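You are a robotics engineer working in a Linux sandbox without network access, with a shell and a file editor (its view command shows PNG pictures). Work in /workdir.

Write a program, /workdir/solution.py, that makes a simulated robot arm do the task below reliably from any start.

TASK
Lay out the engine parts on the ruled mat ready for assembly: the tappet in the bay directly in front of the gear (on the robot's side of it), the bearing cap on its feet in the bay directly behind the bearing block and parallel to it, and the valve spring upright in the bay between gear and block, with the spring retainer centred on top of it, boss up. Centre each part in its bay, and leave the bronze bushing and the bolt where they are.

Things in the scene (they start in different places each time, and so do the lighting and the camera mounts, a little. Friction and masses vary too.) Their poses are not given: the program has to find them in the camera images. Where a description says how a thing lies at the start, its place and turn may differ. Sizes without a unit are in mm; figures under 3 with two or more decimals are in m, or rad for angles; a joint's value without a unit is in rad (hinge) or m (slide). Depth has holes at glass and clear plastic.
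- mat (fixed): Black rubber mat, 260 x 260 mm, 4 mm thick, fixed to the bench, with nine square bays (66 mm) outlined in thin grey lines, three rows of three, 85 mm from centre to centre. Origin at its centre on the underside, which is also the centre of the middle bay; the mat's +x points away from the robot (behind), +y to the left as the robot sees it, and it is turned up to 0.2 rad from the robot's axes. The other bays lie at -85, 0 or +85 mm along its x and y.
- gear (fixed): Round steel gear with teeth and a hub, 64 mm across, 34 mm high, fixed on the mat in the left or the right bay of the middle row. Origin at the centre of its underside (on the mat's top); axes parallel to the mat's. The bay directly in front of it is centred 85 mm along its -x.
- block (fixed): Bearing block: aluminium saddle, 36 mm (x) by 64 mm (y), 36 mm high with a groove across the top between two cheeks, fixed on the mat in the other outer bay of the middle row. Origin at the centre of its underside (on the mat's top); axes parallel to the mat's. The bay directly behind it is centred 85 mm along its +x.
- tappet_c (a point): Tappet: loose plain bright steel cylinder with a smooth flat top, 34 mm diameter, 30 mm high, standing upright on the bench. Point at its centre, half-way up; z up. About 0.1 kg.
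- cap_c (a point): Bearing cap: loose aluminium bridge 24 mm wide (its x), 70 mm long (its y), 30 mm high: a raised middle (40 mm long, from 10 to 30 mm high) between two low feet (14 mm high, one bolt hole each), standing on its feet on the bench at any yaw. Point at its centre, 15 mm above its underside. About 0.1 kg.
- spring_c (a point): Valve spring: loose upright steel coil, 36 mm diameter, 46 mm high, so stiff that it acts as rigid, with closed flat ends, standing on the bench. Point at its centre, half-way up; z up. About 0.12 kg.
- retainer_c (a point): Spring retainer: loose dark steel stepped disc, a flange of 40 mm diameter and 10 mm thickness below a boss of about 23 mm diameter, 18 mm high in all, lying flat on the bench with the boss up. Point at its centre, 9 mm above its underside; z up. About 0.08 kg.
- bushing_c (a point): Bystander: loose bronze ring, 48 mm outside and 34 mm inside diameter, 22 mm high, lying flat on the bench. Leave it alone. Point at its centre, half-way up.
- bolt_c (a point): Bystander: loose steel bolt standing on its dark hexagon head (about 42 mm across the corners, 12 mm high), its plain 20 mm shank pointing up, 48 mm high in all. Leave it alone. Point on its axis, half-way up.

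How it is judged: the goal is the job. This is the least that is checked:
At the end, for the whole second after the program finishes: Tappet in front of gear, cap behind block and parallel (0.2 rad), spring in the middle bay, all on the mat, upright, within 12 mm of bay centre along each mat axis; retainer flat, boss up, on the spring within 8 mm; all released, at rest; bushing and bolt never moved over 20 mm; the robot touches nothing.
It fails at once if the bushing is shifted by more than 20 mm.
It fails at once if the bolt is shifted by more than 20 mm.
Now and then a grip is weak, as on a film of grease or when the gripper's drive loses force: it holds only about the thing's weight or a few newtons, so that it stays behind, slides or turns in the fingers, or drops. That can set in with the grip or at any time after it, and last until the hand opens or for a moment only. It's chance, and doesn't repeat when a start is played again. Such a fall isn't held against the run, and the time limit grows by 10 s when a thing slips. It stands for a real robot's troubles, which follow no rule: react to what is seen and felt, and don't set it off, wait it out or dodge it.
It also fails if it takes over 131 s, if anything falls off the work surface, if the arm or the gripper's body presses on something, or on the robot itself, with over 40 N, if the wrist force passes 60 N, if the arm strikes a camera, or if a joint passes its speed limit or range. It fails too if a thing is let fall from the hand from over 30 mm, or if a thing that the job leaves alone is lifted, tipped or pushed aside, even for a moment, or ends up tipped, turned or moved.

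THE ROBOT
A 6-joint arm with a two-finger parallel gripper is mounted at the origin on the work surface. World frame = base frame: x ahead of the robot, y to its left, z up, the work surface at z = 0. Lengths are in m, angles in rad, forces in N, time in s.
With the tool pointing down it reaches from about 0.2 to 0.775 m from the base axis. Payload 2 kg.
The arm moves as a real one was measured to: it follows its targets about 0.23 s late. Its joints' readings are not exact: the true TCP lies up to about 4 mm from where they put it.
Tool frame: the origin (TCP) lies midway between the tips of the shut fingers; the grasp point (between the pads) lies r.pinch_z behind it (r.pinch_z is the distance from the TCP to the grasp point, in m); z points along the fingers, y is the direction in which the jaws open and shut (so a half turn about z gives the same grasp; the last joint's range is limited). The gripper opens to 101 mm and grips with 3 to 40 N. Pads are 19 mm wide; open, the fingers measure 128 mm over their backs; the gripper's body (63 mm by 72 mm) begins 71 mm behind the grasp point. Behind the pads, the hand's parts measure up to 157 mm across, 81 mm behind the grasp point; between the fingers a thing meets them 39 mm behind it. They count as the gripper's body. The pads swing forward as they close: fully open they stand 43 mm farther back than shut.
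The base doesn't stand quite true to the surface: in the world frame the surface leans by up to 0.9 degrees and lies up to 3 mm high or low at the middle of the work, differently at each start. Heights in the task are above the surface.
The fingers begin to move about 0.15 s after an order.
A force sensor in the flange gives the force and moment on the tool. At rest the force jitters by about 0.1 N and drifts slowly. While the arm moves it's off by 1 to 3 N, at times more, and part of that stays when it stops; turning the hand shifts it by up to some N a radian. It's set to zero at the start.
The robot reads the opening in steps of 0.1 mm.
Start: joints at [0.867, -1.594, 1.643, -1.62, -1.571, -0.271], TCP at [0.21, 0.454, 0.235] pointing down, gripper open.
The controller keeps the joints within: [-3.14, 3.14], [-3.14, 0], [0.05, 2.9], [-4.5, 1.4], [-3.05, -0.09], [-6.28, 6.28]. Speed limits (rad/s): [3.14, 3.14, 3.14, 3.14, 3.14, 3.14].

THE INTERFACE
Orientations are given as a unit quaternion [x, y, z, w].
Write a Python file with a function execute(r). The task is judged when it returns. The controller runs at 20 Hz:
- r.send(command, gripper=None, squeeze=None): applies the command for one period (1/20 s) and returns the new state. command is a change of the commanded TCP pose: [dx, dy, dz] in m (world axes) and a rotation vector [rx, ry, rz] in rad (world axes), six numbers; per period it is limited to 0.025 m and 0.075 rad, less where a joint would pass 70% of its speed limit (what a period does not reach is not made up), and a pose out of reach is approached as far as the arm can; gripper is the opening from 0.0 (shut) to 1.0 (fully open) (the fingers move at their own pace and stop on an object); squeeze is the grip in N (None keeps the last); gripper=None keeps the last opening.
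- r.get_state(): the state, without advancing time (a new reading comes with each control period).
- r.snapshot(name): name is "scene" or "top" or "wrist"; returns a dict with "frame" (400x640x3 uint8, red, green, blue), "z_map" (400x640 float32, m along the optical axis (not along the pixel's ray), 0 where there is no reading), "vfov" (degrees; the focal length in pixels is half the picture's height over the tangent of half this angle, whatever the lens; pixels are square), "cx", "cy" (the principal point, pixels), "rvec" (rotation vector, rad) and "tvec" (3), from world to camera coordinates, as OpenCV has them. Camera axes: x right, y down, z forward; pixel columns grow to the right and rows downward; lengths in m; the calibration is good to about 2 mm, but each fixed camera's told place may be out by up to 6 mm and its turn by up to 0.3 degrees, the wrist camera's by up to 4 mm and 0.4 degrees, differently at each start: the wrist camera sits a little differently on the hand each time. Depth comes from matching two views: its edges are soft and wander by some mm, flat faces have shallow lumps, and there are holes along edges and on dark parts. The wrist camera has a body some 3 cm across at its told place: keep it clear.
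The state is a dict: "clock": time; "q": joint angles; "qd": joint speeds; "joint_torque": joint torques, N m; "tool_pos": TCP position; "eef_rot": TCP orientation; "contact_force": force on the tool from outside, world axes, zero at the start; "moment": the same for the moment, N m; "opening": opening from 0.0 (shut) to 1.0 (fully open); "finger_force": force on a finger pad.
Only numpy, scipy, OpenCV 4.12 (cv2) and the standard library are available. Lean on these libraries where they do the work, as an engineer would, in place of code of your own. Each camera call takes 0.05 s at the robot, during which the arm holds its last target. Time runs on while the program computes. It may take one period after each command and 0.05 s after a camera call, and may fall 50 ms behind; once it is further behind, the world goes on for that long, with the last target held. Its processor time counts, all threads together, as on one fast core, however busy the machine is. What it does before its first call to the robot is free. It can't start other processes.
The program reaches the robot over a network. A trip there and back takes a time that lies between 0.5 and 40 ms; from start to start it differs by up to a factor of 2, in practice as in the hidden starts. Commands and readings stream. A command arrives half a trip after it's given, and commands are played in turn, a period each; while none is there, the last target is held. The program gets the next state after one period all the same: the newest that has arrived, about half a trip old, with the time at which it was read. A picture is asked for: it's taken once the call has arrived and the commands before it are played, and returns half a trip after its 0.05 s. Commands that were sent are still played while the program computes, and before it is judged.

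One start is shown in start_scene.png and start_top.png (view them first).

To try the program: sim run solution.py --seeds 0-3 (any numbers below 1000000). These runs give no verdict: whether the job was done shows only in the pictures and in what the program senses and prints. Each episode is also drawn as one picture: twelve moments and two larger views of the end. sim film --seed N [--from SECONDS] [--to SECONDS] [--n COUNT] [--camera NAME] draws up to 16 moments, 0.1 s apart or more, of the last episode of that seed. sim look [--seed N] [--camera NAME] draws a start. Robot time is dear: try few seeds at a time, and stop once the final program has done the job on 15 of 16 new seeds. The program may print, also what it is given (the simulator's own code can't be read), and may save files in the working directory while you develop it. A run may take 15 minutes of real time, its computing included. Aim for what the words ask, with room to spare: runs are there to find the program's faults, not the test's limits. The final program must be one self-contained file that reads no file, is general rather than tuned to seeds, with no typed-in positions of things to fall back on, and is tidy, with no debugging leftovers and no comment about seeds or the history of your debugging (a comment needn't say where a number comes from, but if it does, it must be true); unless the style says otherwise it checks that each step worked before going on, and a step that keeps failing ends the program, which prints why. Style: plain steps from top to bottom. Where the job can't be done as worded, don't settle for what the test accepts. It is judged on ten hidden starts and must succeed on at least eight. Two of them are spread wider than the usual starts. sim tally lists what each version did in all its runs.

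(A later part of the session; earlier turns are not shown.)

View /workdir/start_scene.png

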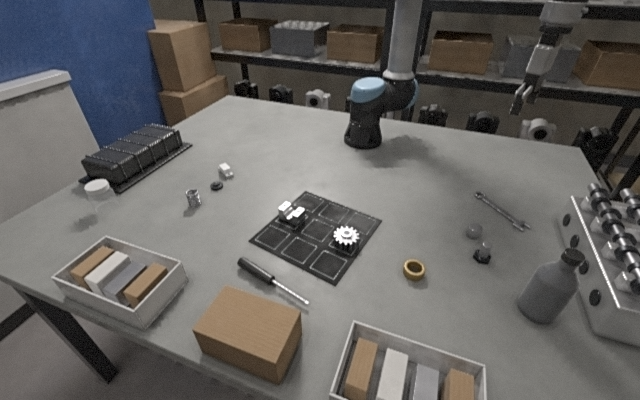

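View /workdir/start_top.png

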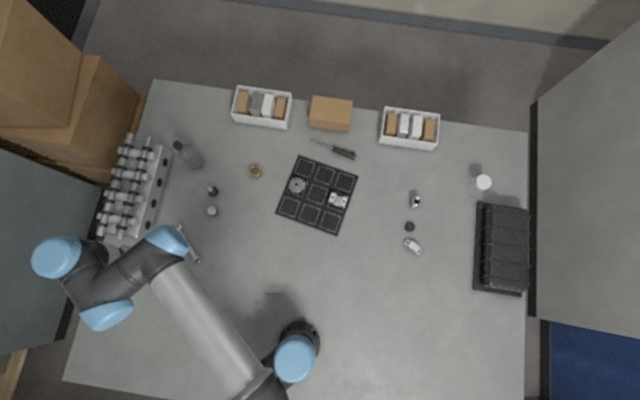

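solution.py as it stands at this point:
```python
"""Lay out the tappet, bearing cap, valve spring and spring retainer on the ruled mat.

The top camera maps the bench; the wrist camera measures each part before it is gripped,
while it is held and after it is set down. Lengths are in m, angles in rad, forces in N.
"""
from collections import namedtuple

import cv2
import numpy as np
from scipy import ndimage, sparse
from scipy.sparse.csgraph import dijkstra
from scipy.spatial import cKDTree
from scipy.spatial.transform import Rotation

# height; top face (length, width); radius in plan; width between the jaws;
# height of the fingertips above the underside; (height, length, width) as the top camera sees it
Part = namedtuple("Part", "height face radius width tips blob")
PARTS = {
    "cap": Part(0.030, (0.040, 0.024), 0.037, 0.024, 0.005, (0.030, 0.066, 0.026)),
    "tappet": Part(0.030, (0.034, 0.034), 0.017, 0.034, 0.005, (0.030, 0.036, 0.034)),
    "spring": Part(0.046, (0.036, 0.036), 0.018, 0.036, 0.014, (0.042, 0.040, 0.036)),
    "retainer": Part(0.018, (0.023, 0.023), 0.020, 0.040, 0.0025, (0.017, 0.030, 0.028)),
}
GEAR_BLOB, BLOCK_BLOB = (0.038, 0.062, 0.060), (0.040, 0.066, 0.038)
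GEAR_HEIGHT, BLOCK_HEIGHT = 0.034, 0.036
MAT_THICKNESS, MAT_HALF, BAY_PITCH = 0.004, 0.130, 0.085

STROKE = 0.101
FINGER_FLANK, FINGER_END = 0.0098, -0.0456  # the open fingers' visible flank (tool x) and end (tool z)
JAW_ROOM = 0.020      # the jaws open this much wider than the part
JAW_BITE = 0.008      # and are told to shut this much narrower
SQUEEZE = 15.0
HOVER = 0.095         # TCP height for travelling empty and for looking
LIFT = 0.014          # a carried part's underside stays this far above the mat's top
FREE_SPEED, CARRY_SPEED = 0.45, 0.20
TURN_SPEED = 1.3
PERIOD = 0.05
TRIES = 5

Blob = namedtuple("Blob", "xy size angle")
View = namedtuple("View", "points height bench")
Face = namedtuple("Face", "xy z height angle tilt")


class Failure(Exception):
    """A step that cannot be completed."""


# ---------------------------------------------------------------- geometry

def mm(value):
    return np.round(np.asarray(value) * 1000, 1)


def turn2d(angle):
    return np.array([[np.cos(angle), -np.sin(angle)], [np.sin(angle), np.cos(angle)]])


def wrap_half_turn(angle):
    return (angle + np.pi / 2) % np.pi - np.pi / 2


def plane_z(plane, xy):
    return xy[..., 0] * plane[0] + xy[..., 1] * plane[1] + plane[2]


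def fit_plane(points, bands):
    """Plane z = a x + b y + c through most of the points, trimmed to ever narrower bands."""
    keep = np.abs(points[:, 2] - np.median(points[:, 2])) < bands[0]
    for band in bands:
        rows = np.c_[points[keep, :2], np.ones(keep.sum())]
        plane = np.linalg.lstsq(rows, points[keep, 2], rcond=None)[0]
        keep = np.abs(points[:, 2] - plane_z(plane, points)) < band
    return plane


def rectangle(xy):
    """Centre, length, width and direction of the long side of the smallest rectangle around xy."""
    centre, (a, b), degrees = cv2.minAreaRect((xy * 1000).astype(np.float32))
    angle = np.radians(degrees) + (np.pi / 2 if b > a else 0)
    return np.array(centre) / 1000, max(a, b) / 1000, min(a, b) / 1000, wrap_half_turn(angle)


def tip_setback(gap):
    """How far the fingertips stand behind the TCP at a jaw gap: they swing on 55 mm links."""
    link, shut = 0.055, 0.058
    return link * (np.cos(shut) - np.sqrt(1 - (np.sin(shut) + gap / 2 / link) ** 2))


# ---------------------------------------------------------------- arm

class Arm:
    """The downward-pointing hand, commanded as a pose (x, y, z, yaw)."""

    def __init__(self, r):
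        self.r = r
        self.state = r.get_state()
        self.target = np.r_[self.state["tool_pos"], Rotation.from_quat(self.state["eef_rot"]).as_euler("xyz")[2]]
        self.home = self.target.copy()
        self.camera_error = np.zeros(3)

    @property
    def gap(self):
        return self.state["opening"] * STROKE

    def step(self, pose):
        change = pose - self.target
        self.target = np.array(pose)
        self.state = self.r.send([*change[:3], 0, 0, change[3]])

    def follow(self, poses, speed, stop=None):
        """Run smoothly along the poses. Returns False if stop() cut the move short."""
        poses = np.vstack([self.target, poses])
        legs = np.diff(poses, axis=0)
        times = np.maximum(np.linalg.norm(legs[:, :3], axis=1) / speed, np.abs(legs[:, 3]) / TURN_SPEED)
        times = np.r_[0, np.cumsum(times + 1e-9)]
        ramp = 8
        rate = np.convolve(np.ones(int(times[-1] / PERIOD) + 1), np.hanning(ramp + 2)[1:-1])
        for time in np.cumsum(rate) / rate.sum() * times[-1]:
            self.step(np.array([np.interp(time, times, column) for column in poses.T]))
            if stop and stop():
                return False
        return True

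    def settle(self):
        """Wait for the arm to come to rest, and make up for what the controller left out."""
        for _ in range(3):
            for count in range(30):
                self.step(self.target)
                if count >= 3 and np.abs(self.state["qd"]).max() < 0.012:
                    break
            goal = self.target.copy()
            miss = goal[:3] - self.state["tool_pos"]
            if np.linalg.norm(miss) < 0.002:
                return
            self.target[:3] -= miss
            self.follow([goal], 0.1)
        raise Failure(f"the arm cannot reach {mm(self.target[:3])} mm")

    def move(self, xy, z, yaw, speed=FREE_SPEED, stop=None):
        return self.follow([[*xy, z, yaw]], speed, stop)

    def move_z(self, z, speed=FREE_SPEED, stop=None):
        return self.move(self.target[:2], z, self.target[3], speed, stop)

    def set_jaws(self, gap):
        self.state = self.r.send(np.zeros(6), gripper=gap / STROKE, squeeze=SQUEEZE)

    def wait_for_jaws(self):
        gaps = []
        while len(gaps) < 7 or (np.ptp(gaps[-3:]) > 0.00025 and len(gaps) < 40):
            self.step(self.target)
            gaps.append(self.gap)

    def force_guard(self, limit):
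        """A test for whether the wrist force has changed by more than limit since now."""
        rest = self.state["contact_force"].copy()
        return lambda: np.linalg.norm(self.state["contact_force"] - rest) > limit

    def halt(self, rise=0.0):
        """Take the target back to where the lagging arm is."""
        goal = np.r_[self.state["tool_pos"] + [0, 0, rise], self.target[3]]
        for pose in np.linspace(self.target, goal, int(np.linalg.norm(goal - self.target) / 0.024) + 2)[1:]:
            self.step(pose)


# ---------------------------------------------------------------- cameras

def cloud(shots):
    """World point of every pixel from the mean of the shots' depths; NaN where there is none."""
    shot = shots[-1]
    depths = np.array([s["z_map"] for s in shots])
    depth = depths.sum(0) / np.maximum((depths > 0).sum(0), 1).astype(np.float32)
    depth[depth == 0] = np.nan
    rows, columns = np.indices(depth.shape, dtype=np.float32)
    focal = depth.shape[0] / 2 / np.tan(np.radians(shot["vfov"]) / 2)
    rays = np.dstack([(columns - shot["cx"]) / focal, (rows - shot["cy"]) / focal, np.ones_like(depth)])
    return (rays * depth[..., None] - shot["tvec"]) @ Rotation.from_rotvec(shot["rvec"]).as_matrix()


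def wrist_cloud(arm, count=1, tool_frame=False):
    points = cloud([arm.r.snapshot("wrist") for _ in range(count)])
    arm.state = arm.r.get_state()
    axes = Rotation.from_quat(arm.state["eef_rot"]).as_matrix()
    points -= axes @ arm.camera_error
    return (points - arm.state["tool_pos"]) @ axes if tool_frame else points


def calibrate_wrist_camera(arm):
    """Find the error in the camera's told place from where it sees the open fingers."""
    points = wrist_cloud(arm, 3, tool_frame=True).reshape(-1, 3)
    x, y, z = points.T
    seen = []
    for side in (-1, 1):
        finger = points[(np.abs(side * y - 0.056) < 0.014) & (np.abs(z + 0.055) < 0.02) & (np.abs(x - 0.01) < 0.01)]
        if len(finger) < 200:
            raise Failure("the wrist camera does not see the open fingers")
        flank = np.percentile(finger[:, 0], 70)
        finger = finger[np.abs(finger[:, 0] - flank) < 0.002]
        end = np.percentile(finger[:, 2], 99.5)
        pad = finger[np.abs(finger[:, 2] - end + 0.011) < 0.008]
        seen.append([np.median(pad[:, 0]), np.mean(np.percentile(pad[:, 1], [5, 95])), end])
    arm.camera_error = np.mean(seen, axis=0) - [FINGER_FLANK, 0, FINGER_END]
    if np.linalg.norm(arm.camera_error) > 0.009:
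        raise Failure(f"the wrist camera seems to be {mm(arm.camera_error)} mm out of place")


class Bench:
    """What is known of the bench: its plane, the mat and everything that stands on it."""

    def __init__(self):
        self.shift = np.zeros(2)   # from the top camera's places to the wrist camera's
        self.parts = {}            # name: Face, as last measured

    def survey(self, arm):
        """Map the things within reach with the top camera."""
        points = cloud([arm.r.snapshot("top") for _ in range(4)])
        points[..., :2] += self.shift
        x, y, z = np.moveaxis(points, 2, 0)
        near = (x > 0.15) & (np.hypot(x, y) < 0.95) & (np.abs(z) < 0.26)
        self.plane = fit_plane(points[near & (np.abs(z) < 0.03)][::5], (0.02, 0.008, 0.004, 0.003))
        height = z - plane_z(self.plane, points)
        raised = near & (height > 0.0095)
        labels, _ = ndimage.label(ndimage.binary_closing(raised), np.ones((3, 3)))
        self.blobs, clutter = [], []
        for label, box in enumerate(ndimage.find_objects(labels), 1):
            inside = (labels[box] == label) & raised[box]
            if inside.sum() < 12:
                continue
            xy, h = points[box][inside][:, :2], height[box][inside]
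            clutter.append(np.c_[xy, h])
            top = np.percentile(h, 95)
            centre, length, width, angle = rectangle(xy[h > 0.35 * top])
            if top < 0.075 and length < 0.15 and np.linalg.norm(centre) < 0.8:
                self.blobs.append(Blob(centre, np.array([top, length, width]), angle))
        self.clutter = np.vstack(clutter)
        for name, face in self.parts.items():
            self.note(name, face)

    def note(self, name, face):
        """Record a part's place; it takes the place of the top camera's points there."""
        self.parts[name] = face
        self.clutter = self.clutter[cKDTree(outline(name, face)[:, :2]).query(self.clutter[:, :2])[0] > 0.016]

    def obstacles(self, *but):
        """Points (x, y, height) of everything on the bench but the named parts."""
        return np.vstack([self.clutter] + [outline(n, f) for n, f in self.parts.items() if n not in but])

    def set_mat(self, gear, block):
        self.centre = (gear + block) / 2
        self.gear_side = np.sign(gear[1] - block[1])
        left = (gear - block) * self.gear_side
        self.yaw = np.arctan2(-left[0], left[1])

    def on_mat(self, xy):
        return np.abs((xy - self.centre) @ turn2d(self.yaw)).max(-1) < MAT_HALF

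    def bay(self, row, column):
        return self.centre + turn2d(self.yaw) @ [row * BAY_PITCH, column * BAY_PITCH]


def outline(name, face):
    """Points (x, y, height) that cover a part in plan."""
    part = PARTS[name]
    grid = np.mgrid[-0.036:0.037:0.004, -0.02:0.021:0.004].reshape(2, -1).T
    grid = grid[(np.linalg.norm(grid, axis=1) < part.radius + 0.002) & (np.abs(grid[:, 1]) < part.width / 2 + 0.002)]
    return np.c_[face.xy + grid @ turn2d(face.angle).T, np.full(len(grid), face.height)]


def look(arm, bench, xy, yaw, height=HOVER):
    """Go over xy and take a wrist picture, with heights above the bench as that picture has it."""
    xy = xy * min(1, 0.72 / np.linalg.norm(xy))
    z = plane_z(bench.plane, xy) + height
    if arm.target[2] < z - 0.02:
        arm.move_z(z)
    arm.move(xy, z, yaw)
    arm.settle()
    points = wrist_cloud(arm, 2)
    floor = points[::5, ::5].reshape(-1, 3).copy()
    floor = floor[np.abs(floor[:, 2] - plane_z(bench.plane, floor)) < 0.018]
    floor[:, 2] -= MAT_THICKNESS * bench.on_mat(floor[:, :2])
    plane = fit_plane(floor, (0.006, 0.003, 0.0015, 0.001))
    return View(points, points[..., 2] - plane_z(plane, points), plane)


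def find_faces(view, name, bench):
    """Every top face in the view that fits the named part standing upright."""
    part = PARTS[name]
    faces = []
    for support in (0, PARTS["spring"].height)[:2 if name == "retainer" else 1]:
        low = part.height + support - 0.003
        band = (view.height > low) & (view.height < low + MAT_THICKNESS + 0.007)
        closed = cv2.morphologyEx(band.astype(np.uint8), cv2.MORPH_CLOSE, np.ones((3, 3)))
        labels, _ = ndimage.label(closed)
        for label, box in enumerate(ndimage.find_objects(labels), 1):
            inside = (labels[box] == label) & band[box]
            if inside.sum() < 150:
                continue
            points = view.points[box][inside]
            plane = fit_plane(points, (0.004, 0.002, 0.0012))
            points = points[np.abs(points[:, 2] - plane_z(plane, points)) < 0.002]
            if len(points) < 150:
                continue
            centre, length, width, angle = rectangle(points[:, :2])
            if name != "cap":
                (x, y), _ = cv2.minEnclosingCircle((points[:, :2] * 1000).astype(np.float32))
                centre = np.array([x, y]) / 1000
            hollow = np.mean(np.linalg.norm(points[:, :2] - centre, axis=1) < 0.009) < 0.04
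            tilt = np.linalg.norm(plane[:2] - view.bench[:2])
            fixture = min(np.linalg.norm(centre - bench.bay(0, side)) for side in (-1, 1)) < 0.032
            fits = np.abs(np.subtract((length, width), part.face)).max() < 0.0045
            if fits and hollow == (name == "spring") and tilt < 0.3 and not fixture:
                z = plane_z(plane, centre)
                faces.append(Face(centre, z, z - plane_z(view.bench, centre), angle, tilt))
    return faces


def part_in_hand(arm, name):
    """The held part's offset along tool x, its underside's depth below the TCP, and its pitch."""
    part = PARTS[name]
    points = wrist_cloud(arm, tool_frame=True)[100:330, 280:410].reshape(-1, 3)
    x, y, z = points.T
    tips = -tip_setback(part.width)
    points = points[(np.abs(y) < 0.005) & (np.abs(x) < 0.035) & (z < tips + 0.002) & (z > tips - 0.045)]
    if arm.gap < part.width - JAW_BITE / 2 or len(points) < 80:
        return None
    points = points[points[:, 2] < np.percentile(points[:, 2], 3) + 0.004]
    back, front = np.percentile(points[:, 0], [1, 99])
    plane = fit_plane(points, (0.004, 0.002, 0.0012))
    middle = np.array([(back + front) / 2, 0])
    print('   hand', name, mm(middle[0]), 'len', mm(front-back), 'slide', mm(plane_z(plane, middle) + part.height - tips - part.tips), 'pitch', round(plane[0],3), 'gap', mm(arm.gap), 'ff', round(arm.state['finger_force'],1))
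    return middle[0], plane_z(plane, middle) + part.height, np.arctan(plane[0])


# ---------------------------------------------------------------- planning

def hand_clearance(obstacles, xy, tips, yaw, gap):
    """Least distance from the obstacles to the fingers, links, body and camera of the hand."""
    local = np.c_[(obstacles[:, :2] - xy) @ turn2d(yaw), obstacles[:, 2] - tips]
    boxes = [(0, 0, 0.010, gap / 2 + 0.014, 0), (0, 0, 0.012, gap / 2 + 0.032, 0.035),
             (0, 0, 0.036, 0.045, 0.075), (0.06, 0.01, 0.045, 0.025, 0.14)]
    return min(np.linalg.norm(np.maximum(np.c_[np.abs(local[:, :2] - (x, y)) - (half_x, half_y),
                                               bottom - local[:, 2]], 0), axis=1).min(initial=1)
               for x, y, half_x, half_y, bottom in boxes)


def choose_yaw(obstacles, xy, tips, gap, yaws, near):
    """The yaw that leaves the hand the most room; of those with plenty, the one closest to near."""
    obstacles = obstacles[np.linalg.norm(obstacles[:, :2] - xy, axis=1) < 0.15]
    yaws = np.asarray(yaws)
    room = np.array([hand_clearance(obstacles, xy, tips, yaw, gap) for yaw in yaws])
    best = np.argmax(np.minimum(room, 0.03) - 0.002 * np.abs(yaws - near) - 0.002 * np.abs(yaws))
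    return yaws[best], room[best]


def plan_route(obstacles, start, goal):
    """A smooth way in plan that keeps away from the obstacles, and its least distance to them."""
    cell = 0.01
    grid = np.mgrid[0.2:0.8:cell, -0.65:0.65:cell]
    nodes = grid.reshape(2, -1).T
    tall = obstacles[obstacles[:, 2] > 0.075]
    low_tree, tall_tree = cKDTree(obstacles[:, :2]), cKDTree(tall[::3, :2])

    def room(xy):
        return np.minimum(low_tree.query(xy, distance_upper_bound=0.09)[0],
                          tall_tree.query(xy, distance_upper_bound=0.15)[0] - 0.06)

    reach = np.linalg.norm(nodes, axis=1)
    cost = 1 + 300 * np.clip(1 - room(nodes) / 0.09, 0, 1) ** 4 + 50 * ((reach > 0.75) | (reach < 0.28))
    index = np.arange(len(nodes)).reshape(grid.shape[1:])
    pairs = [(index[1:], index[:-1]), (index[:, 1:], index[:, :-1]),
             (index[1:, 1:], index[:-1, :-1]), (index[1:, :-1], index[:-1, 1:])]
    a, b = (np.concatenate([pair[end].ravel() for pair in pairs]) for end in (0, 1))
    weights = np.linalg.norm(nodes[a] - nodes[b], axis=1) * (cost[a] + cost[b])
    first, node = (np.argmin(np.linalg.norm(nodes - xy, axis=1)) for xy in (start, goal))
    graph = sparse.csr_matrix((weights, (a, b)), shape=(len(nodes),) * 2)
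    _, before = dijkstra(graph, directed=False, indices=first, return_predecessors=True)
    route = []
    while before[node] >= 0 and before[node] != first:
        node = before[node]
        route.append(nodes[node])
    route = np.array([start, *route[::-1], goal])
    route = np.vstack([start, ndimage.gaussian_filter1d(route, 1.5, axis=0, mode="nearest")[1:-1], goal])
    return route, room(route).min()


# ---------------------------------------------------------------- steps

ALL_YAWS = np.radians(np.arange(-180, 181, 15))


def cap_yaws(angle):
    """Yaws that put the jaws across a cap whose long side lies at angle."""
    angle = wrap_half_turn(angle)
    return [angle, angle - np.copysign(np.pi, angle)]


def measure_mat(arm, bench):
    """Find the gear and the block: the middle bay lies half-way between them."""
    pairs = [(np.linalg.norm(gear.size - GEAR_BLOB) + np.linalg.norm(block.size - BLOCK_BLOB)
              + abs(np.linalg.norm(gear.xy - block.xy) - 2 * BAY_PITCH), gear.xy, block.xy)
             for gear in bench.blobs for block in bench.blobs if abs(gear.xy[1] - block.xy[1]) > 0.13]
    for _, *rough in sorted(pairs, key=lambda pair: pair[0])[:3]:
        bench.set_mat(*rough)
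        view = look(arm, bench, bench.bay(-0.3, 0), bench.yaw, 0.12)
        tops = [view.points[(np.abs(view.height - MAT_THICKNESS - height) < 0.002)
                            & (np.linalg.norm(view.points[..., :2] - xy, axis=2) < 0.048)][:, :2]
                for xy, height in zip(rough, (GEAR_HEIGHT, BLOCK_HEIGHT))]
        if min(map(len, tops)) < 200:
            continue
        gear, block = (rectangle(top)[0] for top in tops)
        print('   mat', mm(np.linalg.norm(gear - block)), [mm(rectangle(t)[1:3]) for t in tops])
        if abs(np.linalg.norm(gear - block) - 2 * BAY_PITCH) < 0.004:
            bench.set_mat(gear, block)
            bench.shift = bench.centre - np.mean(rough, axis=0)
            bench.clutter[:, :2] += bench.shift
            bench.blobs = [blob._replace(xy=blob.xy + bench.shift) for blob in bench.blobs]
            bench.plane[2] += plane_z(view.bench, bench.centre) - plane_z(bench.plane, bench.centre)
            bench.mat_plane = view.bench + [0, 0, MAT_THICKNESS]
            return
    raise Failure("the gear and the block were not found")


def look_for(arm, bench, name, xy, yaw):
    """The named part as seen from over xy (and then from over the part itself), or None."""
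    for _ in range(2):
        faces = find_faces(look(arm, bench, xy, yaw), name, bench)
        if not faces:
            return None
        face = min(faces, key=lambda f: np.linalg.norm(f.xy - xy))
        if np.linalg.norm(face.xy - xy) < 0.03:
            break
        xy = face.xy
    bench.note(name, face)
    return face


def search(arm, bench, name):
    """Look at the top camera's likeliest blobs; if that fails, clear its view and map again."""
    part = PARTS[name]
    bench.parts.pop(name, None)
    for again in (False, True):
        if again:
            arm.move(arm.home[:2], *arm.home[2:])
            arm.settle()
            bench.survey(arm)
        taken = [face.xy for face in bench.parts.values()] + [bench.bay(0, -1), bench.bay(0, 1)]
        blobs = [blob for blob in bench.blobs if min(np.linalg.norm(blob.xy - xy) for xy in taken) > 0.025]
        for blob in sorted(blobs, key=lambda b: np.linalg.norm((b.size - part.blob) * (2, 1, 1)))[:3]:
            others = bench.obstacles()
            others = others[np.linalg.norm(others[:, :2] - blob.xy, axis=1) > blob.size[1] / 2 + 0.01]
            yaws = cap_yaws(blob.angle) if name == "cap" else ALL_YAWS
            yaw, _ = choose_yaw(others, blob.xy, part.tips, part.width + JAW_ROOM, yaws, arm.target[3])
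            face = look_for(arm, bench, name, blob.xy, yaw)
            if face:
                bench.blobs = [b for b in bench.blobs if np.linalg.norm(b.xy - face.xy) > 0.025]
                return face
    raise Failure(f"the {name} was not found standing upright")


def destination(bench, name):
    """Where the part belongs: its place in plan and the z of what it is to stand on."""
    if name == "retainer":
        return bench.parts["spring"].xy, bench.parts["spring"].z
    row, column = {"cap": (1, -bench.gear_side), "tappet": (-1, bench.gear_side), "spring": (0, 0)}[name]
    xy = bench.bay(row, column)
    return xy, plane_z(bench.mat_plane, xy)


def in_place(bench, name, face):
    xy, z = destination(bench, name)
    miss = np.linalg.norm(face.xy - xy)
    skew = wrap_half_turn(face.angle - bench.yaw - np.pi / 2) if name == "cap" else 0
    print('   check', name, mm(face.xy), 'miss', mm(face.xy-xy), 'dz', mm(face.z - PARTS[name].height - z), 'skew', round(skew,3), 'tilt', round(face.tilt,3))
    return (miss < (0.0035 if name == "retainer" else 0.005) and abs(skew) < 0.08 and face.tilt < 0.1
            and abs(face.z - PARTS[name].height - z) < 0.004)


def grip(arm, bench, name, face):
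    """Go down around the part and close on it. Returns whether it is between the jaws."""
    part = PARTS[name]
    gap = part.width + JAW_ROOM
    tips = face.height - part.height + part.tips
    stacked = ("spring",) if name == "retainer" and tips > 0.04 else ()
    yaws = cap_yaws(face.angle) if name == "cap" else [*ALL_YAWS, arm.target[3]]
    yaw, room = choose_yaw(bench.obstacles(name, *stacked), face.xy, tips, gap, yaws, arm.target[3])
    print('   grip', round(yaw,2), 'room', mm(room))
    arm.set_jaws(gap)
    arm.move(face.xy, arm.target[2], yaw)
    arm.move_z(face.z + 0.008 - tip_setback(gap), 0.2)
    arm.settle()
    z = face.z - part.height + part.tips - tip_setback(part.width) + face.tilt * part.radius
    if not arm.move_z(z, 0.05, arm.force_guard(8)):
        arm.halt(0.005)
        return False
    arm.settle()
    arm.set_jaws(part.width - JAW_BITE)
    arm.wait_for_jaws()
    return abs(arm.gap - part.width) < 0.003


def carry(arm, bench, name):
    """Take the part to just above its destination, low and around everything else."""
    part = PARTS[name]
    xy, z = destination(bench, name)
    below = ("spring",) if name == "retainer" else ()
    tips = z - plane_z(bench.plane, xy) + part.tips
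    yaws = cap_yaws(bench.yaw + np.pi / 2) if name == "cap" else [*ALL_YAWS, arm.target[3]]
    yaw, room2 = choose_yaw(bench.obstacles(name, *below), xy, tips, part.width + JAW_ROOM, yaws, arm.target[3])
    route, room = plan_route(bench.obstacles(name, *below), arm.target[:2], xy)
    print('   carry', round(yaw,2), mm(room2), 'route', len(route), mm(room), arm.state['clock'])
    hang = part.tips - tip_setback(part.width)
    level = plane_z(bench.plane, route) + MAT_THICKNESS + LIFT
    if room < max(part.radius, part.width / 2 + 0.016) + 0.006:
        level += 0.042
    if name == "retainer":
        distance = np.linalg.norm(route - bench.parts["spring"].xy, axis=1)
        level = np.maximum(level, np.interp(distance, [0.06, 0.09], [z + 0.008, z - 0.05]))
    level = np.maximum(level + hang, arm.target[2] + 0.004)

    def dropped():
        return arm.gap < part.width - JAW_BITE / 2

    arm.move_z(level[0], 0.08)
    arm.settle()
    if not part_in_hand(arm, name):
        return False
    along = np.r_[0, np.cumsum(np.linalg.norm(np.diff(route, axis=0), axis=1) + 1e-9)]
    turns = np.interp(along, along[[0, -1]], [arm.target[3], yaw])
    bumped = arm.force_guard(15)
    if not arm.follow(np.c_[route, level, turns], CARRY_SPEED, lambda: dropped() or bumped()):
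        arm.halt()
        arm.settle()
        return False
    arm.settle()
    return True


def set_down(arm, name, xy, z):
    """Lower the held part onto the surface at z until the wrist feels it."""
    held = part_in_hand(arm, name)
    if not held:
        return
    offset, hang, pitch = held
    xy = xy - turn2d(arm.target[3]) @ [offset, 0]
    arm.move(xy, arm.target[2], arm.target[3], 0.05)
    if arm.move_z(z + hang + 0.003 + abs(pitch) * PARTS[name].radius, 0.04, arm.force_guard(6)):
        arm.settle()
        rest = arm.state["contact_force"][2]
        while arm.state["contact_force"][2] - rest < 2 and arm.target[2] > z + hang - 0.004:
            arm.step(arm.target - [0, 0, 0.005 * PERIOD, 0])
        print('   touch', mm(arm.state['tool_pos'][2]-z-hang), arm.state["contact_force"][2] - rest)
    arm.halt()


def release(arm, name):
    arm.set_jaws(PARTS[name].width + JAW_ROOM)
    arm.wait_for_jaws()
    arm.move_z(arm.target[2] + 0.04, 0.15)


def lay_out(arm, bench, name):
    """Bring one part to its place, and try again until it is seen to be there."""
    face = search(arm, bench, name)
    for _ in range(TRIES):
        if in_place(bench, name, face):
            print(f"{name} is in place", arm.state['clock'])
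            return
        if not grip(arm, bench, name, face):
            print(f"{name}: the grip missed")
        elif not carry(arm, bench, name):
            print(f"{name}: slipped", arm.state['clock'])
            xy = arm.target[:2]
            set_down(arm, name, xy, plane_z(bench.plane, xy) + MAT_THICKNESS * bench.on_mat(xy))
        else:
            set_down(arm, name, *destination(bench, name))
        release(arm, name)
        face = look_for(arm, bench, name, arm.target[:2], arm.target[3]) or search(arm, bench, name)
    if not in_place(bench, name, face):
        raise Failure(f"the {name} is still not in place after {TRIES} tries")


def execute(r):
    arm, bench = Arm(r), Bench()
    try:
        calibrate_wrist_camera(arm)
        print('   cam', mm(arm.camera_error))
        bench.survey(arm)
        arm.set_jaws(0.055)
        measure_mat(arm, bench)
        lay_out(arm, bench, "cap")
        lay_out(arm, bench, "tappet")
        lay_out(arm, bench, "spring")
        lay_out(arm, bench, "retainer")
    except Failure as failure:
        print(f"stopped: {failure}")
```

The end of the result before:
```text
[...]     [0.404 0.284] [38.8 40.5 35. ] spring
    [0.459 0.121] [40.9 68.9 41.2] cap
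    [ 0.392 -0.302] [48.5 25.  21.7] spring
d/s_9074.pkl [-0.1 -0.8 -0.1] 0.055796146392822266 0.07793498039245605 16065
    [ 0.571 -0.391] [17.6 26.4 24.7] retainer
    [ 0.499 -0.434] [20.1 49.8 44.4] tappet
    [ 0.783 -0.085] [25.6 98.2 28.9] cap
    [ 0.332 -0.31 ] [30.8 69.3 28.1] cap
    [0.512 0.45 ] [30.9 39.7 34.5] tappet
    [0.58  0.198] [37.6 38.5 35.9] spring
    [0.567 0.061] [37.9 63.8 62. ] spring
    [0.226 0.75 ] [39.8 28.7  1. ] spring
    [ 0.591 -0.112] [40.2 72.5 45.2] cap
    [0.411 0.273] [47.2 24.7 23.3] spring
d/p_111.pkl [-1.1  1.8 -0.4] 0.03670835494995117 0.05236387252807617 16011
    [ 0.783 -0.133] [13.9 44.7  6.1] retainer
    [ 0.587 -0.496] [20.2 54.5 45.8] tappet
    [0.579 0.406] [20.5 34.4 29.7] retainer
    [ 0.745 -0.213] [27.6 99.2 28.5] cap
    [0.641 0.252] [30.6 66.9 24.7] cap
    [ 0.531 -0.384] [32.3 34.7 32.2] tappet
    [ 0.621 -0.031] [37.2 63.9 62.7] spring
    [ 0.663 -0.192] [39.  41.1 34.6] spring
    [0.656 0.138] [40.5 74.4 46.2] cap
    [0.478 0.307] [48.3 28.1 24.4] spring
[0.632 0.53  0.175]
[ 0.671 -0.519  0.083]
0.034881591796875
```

```bash
cd /workdir; sed -i 's/(0.030, 0.066, 0.026)/(0.031, 0.067, 0.029)/; s/(0.030, 0.036, 0.034)/(0.031, 0.038, 0.033)/; s/(0.042, 0.040, 0.036)/(0.039, 0.042, 0.034)/; s/(0.017, 0.030, 0.028)/(0.019, 0.032, 0.029)/; s/(0.038, 0.062, 0.060), (0.040, 0.066, 0.038)/(0.038, 0.064, 0.061), (0.040, 0.070, 0.043)/' solution.py
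cat > rec.txt <<'E'

_execute = execute
def execute(r):
    import pickle, time
    log, pics = [], []
    class W:
        pinch_z = r.pinch_z
        def get_state(s): return r.get_state()
        def send(s, c, **k):
            st = r.send(c, **k); log.append(st); return st
        def snapshot(s, n):
            p = r.snapshot(n); pics.append((n, p, r.get_state())); return p
    try:
        _execute(W())
    finally:
        tag = int(pics[0][1]['frame'].sum()) % 100000
        print('tag', tag)
        pickle.dump((log, pics), open(f'd/r_{tag}.pkl', 'wb'))
E
cat solution.py rec.txt > dev.py; sim run dev.py --seeds 0-1
```

```text
seed 0: ran (62.11 s, 0.35 s of it while the program computed)
  peaks (forces smoothed over 0.04 s; joint_speed as a share of its limit): {'wrist_N': 14.09, 'joint_speed': 0.52}
  printed:
       cam [-1.   1.8 -0.4]
       mat 169.7 [array([29.1, 28.2]), array([64.2, 35.7])]
       check cap [643.  254.4] miss [-93.6 133.6] dz -4.0 skew -1.32 tilt 0.011
       grip 0.06 room 33.5
       carry 1.38 22.8 route 20 40.4 7.8167
       hand cap 0.1 len 39.6 slide 0.7 pitch -0.005 gap 23.6 ff 13.7
       hand cap 0.1 len 39.5 slide 0.6 pitch 0.001 gap 23.6 ff 13.7
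       touch -1.2 3.157974106325192
       check cap [735.9 120.7] miss [-0.6 -0.2] dz -1.3 skew 0.016 tilt 0.002
    cap is in place 17.7583
       check tappet [ 533.1 -384.4] miss [  -4.1 -370.8] dz -6.5 skew 0 tilt 0.008
       grip 0.0 room 43.4
       carry 0.0 38.6 route 40 49.6 23.4833
       hand tappet 0.4 len 31.7 slide 0.7 pitch 0.001 gap 33.4 ff 14.4
       hand tappet 0.2 len 31.7 slide 0.5 pitch 0.006 gap 33.4 ff 14.4
       touch 0.6 6.842338053133878
       check tappet [537.4 -13.3] miss [0.2 0.3] dz 0.9 skew 0 tilt 0.008
    tappet is in place 31.875
       check spring [ 661.5 -191.7] miss [  24.6 -245.3] dz -6.9 skew 0 tilt 0.006
       grip 0.0 room 44.5
       carry 1.05 32.7 route 51 50.5 36.8917
       hand spring -0.0 len 35.1 slide 0.8 pitch -0.002 gap 35.6 ff 14.4
       hand spring 0.5 len 34.5 slide 0.5 pitch -0.002 gap 35.6 ff 14.4
       touch -1.0 4.507559396861455
       check spring [636.4  52.8] miss [-0.5 -0.8] dz -0.8 skew 0 tilt 0.003
    spring is in place 46.4833
       check retainer [575.8 409.5] miss [-60.5 356.7] dz -46.4 skew 0 tilt 0.02
       grip 0.0 room 36.0
       carry 0.79 30.2 route 42 37.9 51.9083
       hand retainer 0.5 len 21.5 slide 0.9 pitch 0.005 gap 38.0 ff 14.2
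       hand retainer 0.4 len 22.2 slide 0.7 pitch 0.016 gap 38.0 ff 14.2
       touch 0.9 2.935645381010531
       check retainer [636.5  53. ] miss [0.1 0.2] dz 0.8 skew 0 tilt 0.037
    retainer is in place 60.6
    tag 58802
seed 1: ran (59.11 s, 0.36 s of it while the program computed)
  peaks (forces smoothed over 0.04 s; joint_speed as a share of its limit): {'wrist_N': 14.9, 'joint_speed': 0.62}
  printed:
       cam [-0.4 -2.  -0.3]
       mat 169.4 [array([29.9, 28.3]), array([63.3, 35.6])]
       check cap [453.9 358.1] miss [-149.3  262.7] dz -3.0 skew 0.6 tilt 0.006
       grip -0.79 room 49.7
       carry -1.39 20.4 route 39 64.2 8.3333
       hand cap 0.3 len 39.9 slide 0.8 pitch 0.01 gap 23.6 ff 13.5
       hand cap 0.5 len 39.3 slide 0.7 pitch 0.01 gap 23.6 ff 13.5
       touch -0.9 2.162820873888454
       check cap [603.5  95.8] miss [0.3 0.4] dz -0.7 skew -0.004 tilt 0.002
    cap is in place 17.4583
       check tappet [ 568.4 -200.6] miss [102.9 -98.9] dz -5.4 skew 0 tilt 0.005
       grip -1.05 room 62.5
       carry -0.26 32.2 route 20 50.0 22.85
       hand tappet -0.2 len 31.8 slide 0.8 pitch 0.006 gap 33.4 ff 13.9
       hand tappet -0.3 len 32.5 slide 0.6 pitch 0.009 gap 33.4 ff 13.9
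       touch 2.5 2.6086579735107787
       check tappet [ 465.2 -101.1] miss [-0.3  0.6] dz 0.2 skew 0 tilt 0.005
    tappet is in place 30.1
       check spring [568.8 204.3] miss [ 34.5 207.5] dz -5.7 skew 0 tilt 0.006
       grip -0.52 room 42.5
       carry -1.05 32.2 route 44 49.5 35.4333
       hand spring 0.5 len 33.9 slide 0.8 pitch 0.001 gap 35.6 ff 14.3
       hand spring 0.6 len 34.3 slide 0.8 pitch 0.001 gap 35.6 ff 14.3
       touch -1.4 6.882351223868343
       check spring [534.6  -2.4] miss [0.3 0.8] dz -1.0 skew 0 tilt 0.008
    spring is in place 44.6583
       check retainer [ 367.6 -235.2] miss [-167.  -232.8] dz -46.6 skew 0 tilt 0.022
       grip -0.79 room 85.1
       carry -0.79 32.9 route 35 50.8 49.6917
       hand retainer -0.2 len 22.3 slide 1.2 pitch 0.028 gap 38.0 ff 14.2
       hand retainer 0.0 len 21.2 slide 1.2 pitch 0.017 gap 38.0 ff 14.2
       touch 0.4 4.630848398394571
       check retainer [535.   -2.3] miss [0.4 0.1] dz 0.6 skew 0 tilt 0.026
    retainer is in place 57.6833
    tag 7375
seed 0 drawn, picture: /workdir/pics/film_13_0.png
seed 1 drawn, picture: /workdir/pics/film_13_1.png
2 run
```

View /workdir/pics/film_13_0.png

```bash
cd /workdir; sim run dev.py --seeds 2-7 | grep -v -e 'check' -e 'in place' -e drawn
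```

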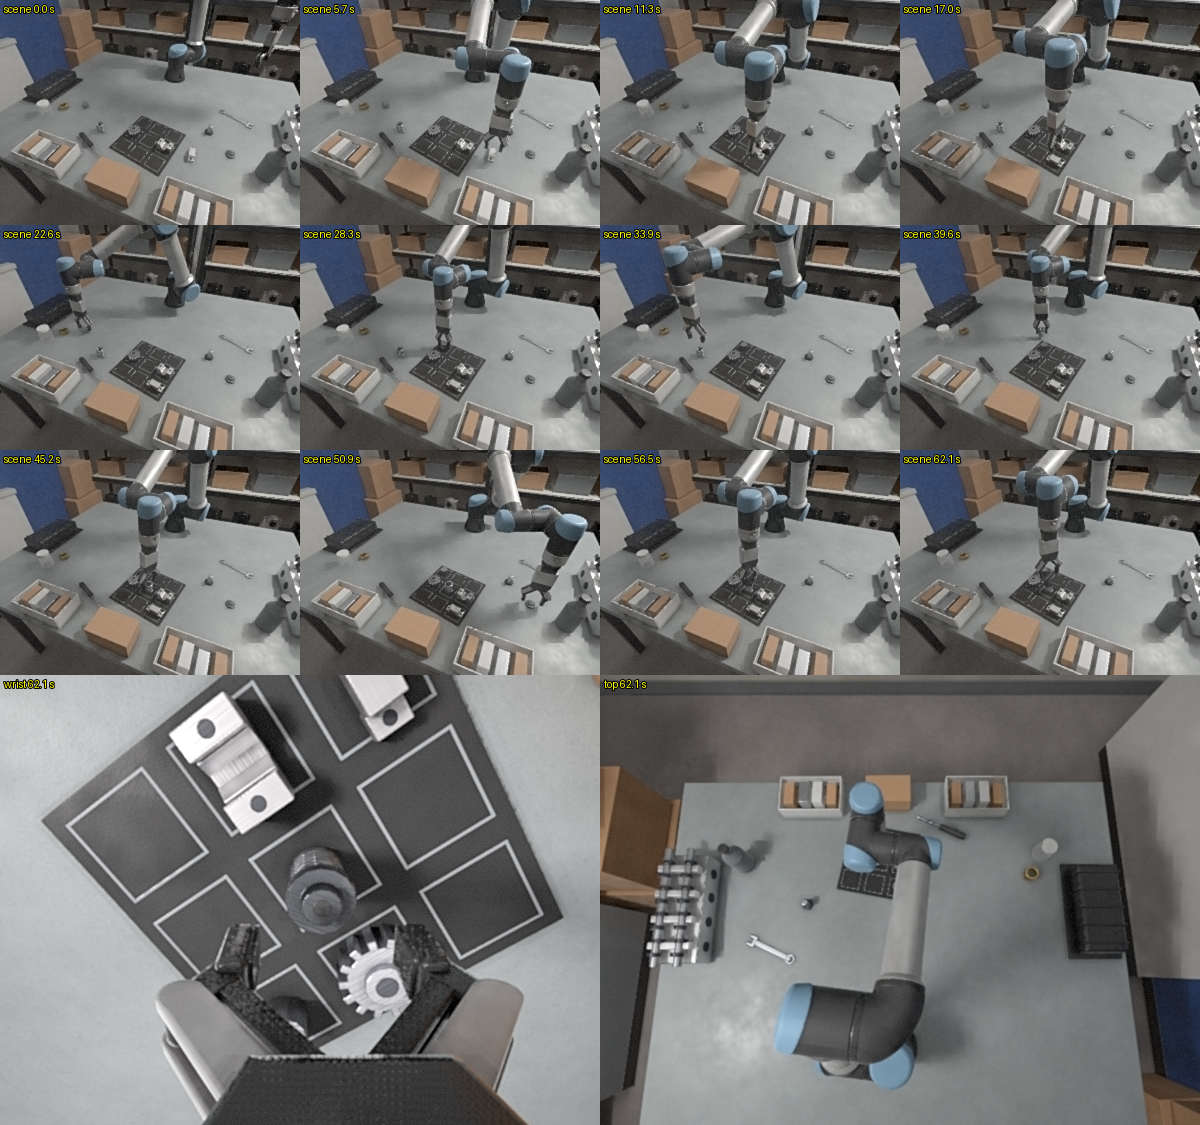

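```text
seed 2: ran (61.71 s, 0.53 s of it while the program computed)
  peaks (forces smoothed over 0.04 s; joint_speed as a share of its limit): {'wrist_N': 15.66, 'joint_speed': 0.62}
  printed:
       cam [-1.9  1.   0.6]
       mat 169.1 [array([29. , 28.8]), array([63.5, 35.4])]
       grip 0.85 room 85.5
       carry 1.4 19.7 route 60 60.4 8.65
       hand cap 0.4 len 38.9 slide 0.7 pitch -0.006 gap 23.6 ff 13.5
       hand cap -0.2 len 39.5 slide 0.7 pitch -0.01 gap 23.6 ff 13.5
       touch -0.7 2.9077174559591668
       grip 0.0 room 68.2
       carry 0.0 41.5 route 24 52.5 24.1167
       hand tappet 0.2 len 31.9 slide 0.7 pitch 0.001 gap 33.2 ff 14.0
       hand tappet 0.2 len 31.8 slide 0.6 pitch -0.002 gap 33.2 ff 14.0
       touch -0.2 6.491448525716912
       grip 0.0 room 74.6
       carry 1.05 33.1 route 35 50.7 37.3333
       hand spring -0.2 len 35.7 slide 0.9 pitch -0.015 gap 35.6 ff 14.1
       hand spring 0.4 len 33.9 slide 0.8 pitch -0.009 gap 35.6 ff 14.1
       touch -1.2 4.422074236854649
       grip 0.0 room 44.9
       carry 0.79 30.3 route 49 48.3 51.6417
       hand retainer -0.5 len 22.7 slide 0.5 pitch 0.013 gap 38.2 ff 14.2
       hand retainer -0.4 len 22.1 slide 0.3 pitch 0.011 gap 38.2 ff 14.2
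       touch 0.6 4.049958158049962
    tag 6647
seed 3: ran (62.93 s, 0.3 s of it while the program computed)
  peaks (forces smoothed over 0.04 s; joint_speed as a share of its limit): {'wrist_N': 17.53, 'joint_speed': 0.35}
  printed:
       cam [ 1.5  0.7 -0.9]
       mat 169.5 [array([29.7, 28.4]), array([63.7, 35.3])]
       grip -0.5 room 69.0
       carry -1.54 21.1 route 55 64.2 8.075
       hand cap 0.2 len 38.8 slide 11.7 pitch -0.009 gap 23.3 ff 16.5
       hand cap 0.0 len 39.1 slide 11.6 pitch -0.011 gap 23.3 ff 16.5
       touch -0.9 3.0977154375883837
       grip -1.05 room 39.8
       carry -0.26 41.9 route 73 54.3 22.6833
       hand tappet 0.6 len 32.1 slide 0.9 pitch 0.005 gap 33.2 ff 14.0
       hand tappet 0.5 len 32.1 slide 0.7 pitch 0.005 gap 33.2 ff 14.0
       touch 0.0 4.222140097459232
       grip -0.26 room 85.1
       carry -1.31 35.0 route 32 50.6 38.65
       hand spring 0.4 len 34.3 slide 0.9 pitch -0.009 gap 35.6 ff 14.1
       hand spring 0.2 len 34.8 slide 0.7 pitch -0.014 gap 35.6 ff 14.1
       touch -1.3 6.557544387985951
       grip -0.79 room 64.1
       carry -1.05 37.2 route 54 49.9 52.6583
       hand retainer 0.2 len 21.6 slide 0.8 pitch 0.011 gap 38.0 ff 14.2
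       hand retainer -0.2 len 21.9 slide 0.6 pitch 0.014 gap 38.0 ff 14.2
       touch 0.6 5.658596091455975
    tag 60005
seed 4: ran (62.33 s, 0.38 s of it while the program computed)
  peaks (forces smoothed over 0.04 s; joint_speed as a share of its limit): {'wrist_N': 22.83, 'joint_speed': 0.36}
  printed:
       cam [1.5 0.6 3.8]
       mat 170.2 [array([29.4, 28.6]), array([64.5, 36.1])]
       grip 0.95 room 1000.0
       carry 1.4 20.5 route 30 61.5 8.5333
       hand cap -0.3 len 40.2 slide 0.4 pitch 0.011 gap 23.7 ff 12.4
       hand cap -0.2 len 40.3 slide 0.2 pitch 0.012 gap 23.7 ff 12.4
       touch -2.7 1.2219278025107085
       grip 0.26 room 51.4
       carry 0.0 41.6 route 41 52.4 22.8833
       hand tappet 0.1 len 32.2 slide 0.5 pitch 0.02 gap 33.1 ff 15.2
       hand tappet 0.0 len 32.2 slide 0.4 pitch 0.018 gap 33.1 ff 15.2
       touch -0.1 10.359577692079018
       grip 0.0 room 87.5
       carry 1.05 34.2 route 47 50.4 37.8833
       hand spring 0.0 len 34.7 slide 0.7 pitch 0.006 gap 35.6 ff 14.1
       hand spring -0.5 len 35.8 slide 0.7 pitch 0.003 gap 35.6 ff 14.1
       touch -1.2 3.6134999796366727
       grip 0.0 room 82.2
       carry 0.79 32.5 route 41 50.4 52.55
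       hand retainer -0.2 len 22.4 slide 0.8 pitch 0.027 gap 38.0 ff 14.2
       hand retainer -0.4 len 22.7 slide 0.7 pitch 0.02 gap 38.0 ff 14.2
       touch 0.9 2.2519231748985895
    tag 57283
seed 5: ran (74.01 s, 0.42 s of it while the program computed)
  peaks (forces smoothed over 0.04 s; joint_speed as a share of its limit): {'wrist_N': 14.3, 'joint_speed': 0.53}
  printed:
       cam [3.6 1.6 2.6]
       mat 169.2 [array([28.8, 28.2]), array([63.7, 34.8])]
       grip -1.05 room 1000.0
       carry -1.66 18.9 route 96 61.1 8.4083
       hand cap 0.0 len 39.4 slide 0.8 pitch 0.008 gap 23.7 ff 13.7
       hand cap 0.0 len 38.8 slide 0.7 pitch 0.008 gap 23.7 ff 13.7
       touch -1.3 5.472489821020304
       grip -1.57 room 1000.0
       carry -0.26 40.8 route 29 51.4 25.9667
       hand tappet 0.3 len 31.9 slide 0.7 pitch 0.019 gap 33.2 ff 14.0
       hand tappet 0.0 len 32.0 slide 0.6 pitch 0.015 gap 33.2 ff 14.0
       touch 0.2 4.554645510096092
       grip 0.26 room 78.2
       carry 1.05 29.4 route 61 51.1 40.3167
       hand spring -0.2 len 34.4 slide 0.9 pitch -0.01 gap 35.6 ff 14.8
       hand spring -0.5 len 34.9 slide 0.6 pitch -0.014 gap 35.6 ff 14.8
       touch -1.3 5.606508601149398
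       grip 0.0 room 1000.0
       carry 0.79 29.7 route 67 50.9 56.3167
    retainer: slipped 57.35
       grip 0.0 room 1000.0
       carry 0.79 29.7 route 67 50.9 63.05
       hand retainer -0.0 len 21.7 slide 0.7 pitch 0.02 gap 38.0 ff 14.2
       hand retainer -0.5 len 22.4 slide 0.5 pitch 0.023 gap 38.0 ff 14.2
       touch 0.8 3.23853727946732
    tag 73076
seed 6: ran (63.88 s, 0.35 s of it while the program computed)
  peaks (forces smoothed over 0.04 s; joint_speed as a share of its limit): {'wrist_N': 19.56, 'joint_speed': 0.61}
  printed:
       cam [ 1.2  1.9 -2.5]
       mat 169.7 [array([29. , 28.4]), array([63.8, 35.5])]
       grip -0.09 room 29.9
       carry 1.52 20.2 route 67 54.6 8.825
       hand cap 0.5 len 39.0 slide 0.7 pitch 0.012 gap 23.6 ff 13.5
       hand cap 0.5 len 39.2 slide 0.6 pitch 0.015 gap 23.6 ff 13.5
       touch -0.5 2.626173820960912
       grip 0.0 room 118.1
       carry 0.0 42.4 route 26 52.7 24.975
       hand tappet 0.2 len 32.3 slide 0.6 pitch 0.013 gap 33.2 ff 14.0
       hand tappet 0.2 len 32.0 slide 0.5 pitch 0.017 gap 33.2 ff 14.0
       touch -0.3 8.794376233119909
       grip 0.0 room 36.4
       carry -1.31 34.5 route 55 51.6 38.5417
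       hand spring 0.0 len 35.0 slide 0.8 pitch 0.001 gap 35.6 ff 14.3
       hand spring -0.3 len 35.6 slide 0.7 pitch -0.002 gap 35.6 ff 14.3
       touch -1.2 2.860890005813589
       grip -0.79 room 84.9
       carry -1.05 30.0 route 47 51.8 53.7167
       hand retainer -0.3 len 21.7 slide 0.7 pitch 0.024 gap 38.2 ff 14.3
       hand retainer -0.6 len 21.9 slide 0.6 pitch 0.022 gap 38.0 ff 14.3
       touch 0.7 3.542365586700228
    tag 75636
seed 7: ran (63.83 s, 0.47 s of it while the program computed)
  peaks (forces smoothed over 0.04 s; joint_speed as a share of its limit): {'wrist_N': 18.98, 'joint_speed': 0.44}
  printed:
       cam [ 1.1 -0.6 -0.2]
       mat 169.3 [array([28.7, 28.4]), array([63.8, 35.8])]
       grip -0.59 room 57.4
       carry -1.68 20.6 route 39 49.3 8.1333
       hand cap 0.7 len 39.0 slide 0.6 pitch 0.007 gap 23.7 ff 13.7
       hand cap 0.6 len 39.3 slide 0.5 pitch 0.007 gap 23.7 ff 13.7
       touch -0.6 3.4067331574792625
       grip -1.57 room 40.5
       carry -0.26 40.7 route 37 51.1 22.2
       hand tappet 0.6 len 32.1 slide 0.8 pitch 0.022 gap 33.2 ff 14.5
       hand tappet 0.7 len 32.1 slide 0.6 pitch 0.023 gap 33.2 ff 14.5
       touch -0.1 7.440765110201511
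       grip -0.26 room 1000.0
       carry 1.05 30.7 route 56 48.6 36.3
       hand spring 0.6 len 34.8 slide 0.8 pitch -0.007 gap 35.6 ff 14.1
       hand spring 0.7 len 34.1 slide 0.8 pitch -0.009 gap 35.6 ff 14.1
       touch -1.1 2.040193902414182
       grip 0.0 room 48.3
       carry 1.05 36.8 route 78 49.4 52.125
       hand retainer 0.2 len 22.3 slide 1.0 pitch 0.006 gap 38.0 ff 14.2
       hand retainer 0.2 len 22.1 slide 0.8 pitch 0.013 gap 38.0 ff 14.3
       touch 0.8 2.516568078284397
    tag 72435
6 run
```

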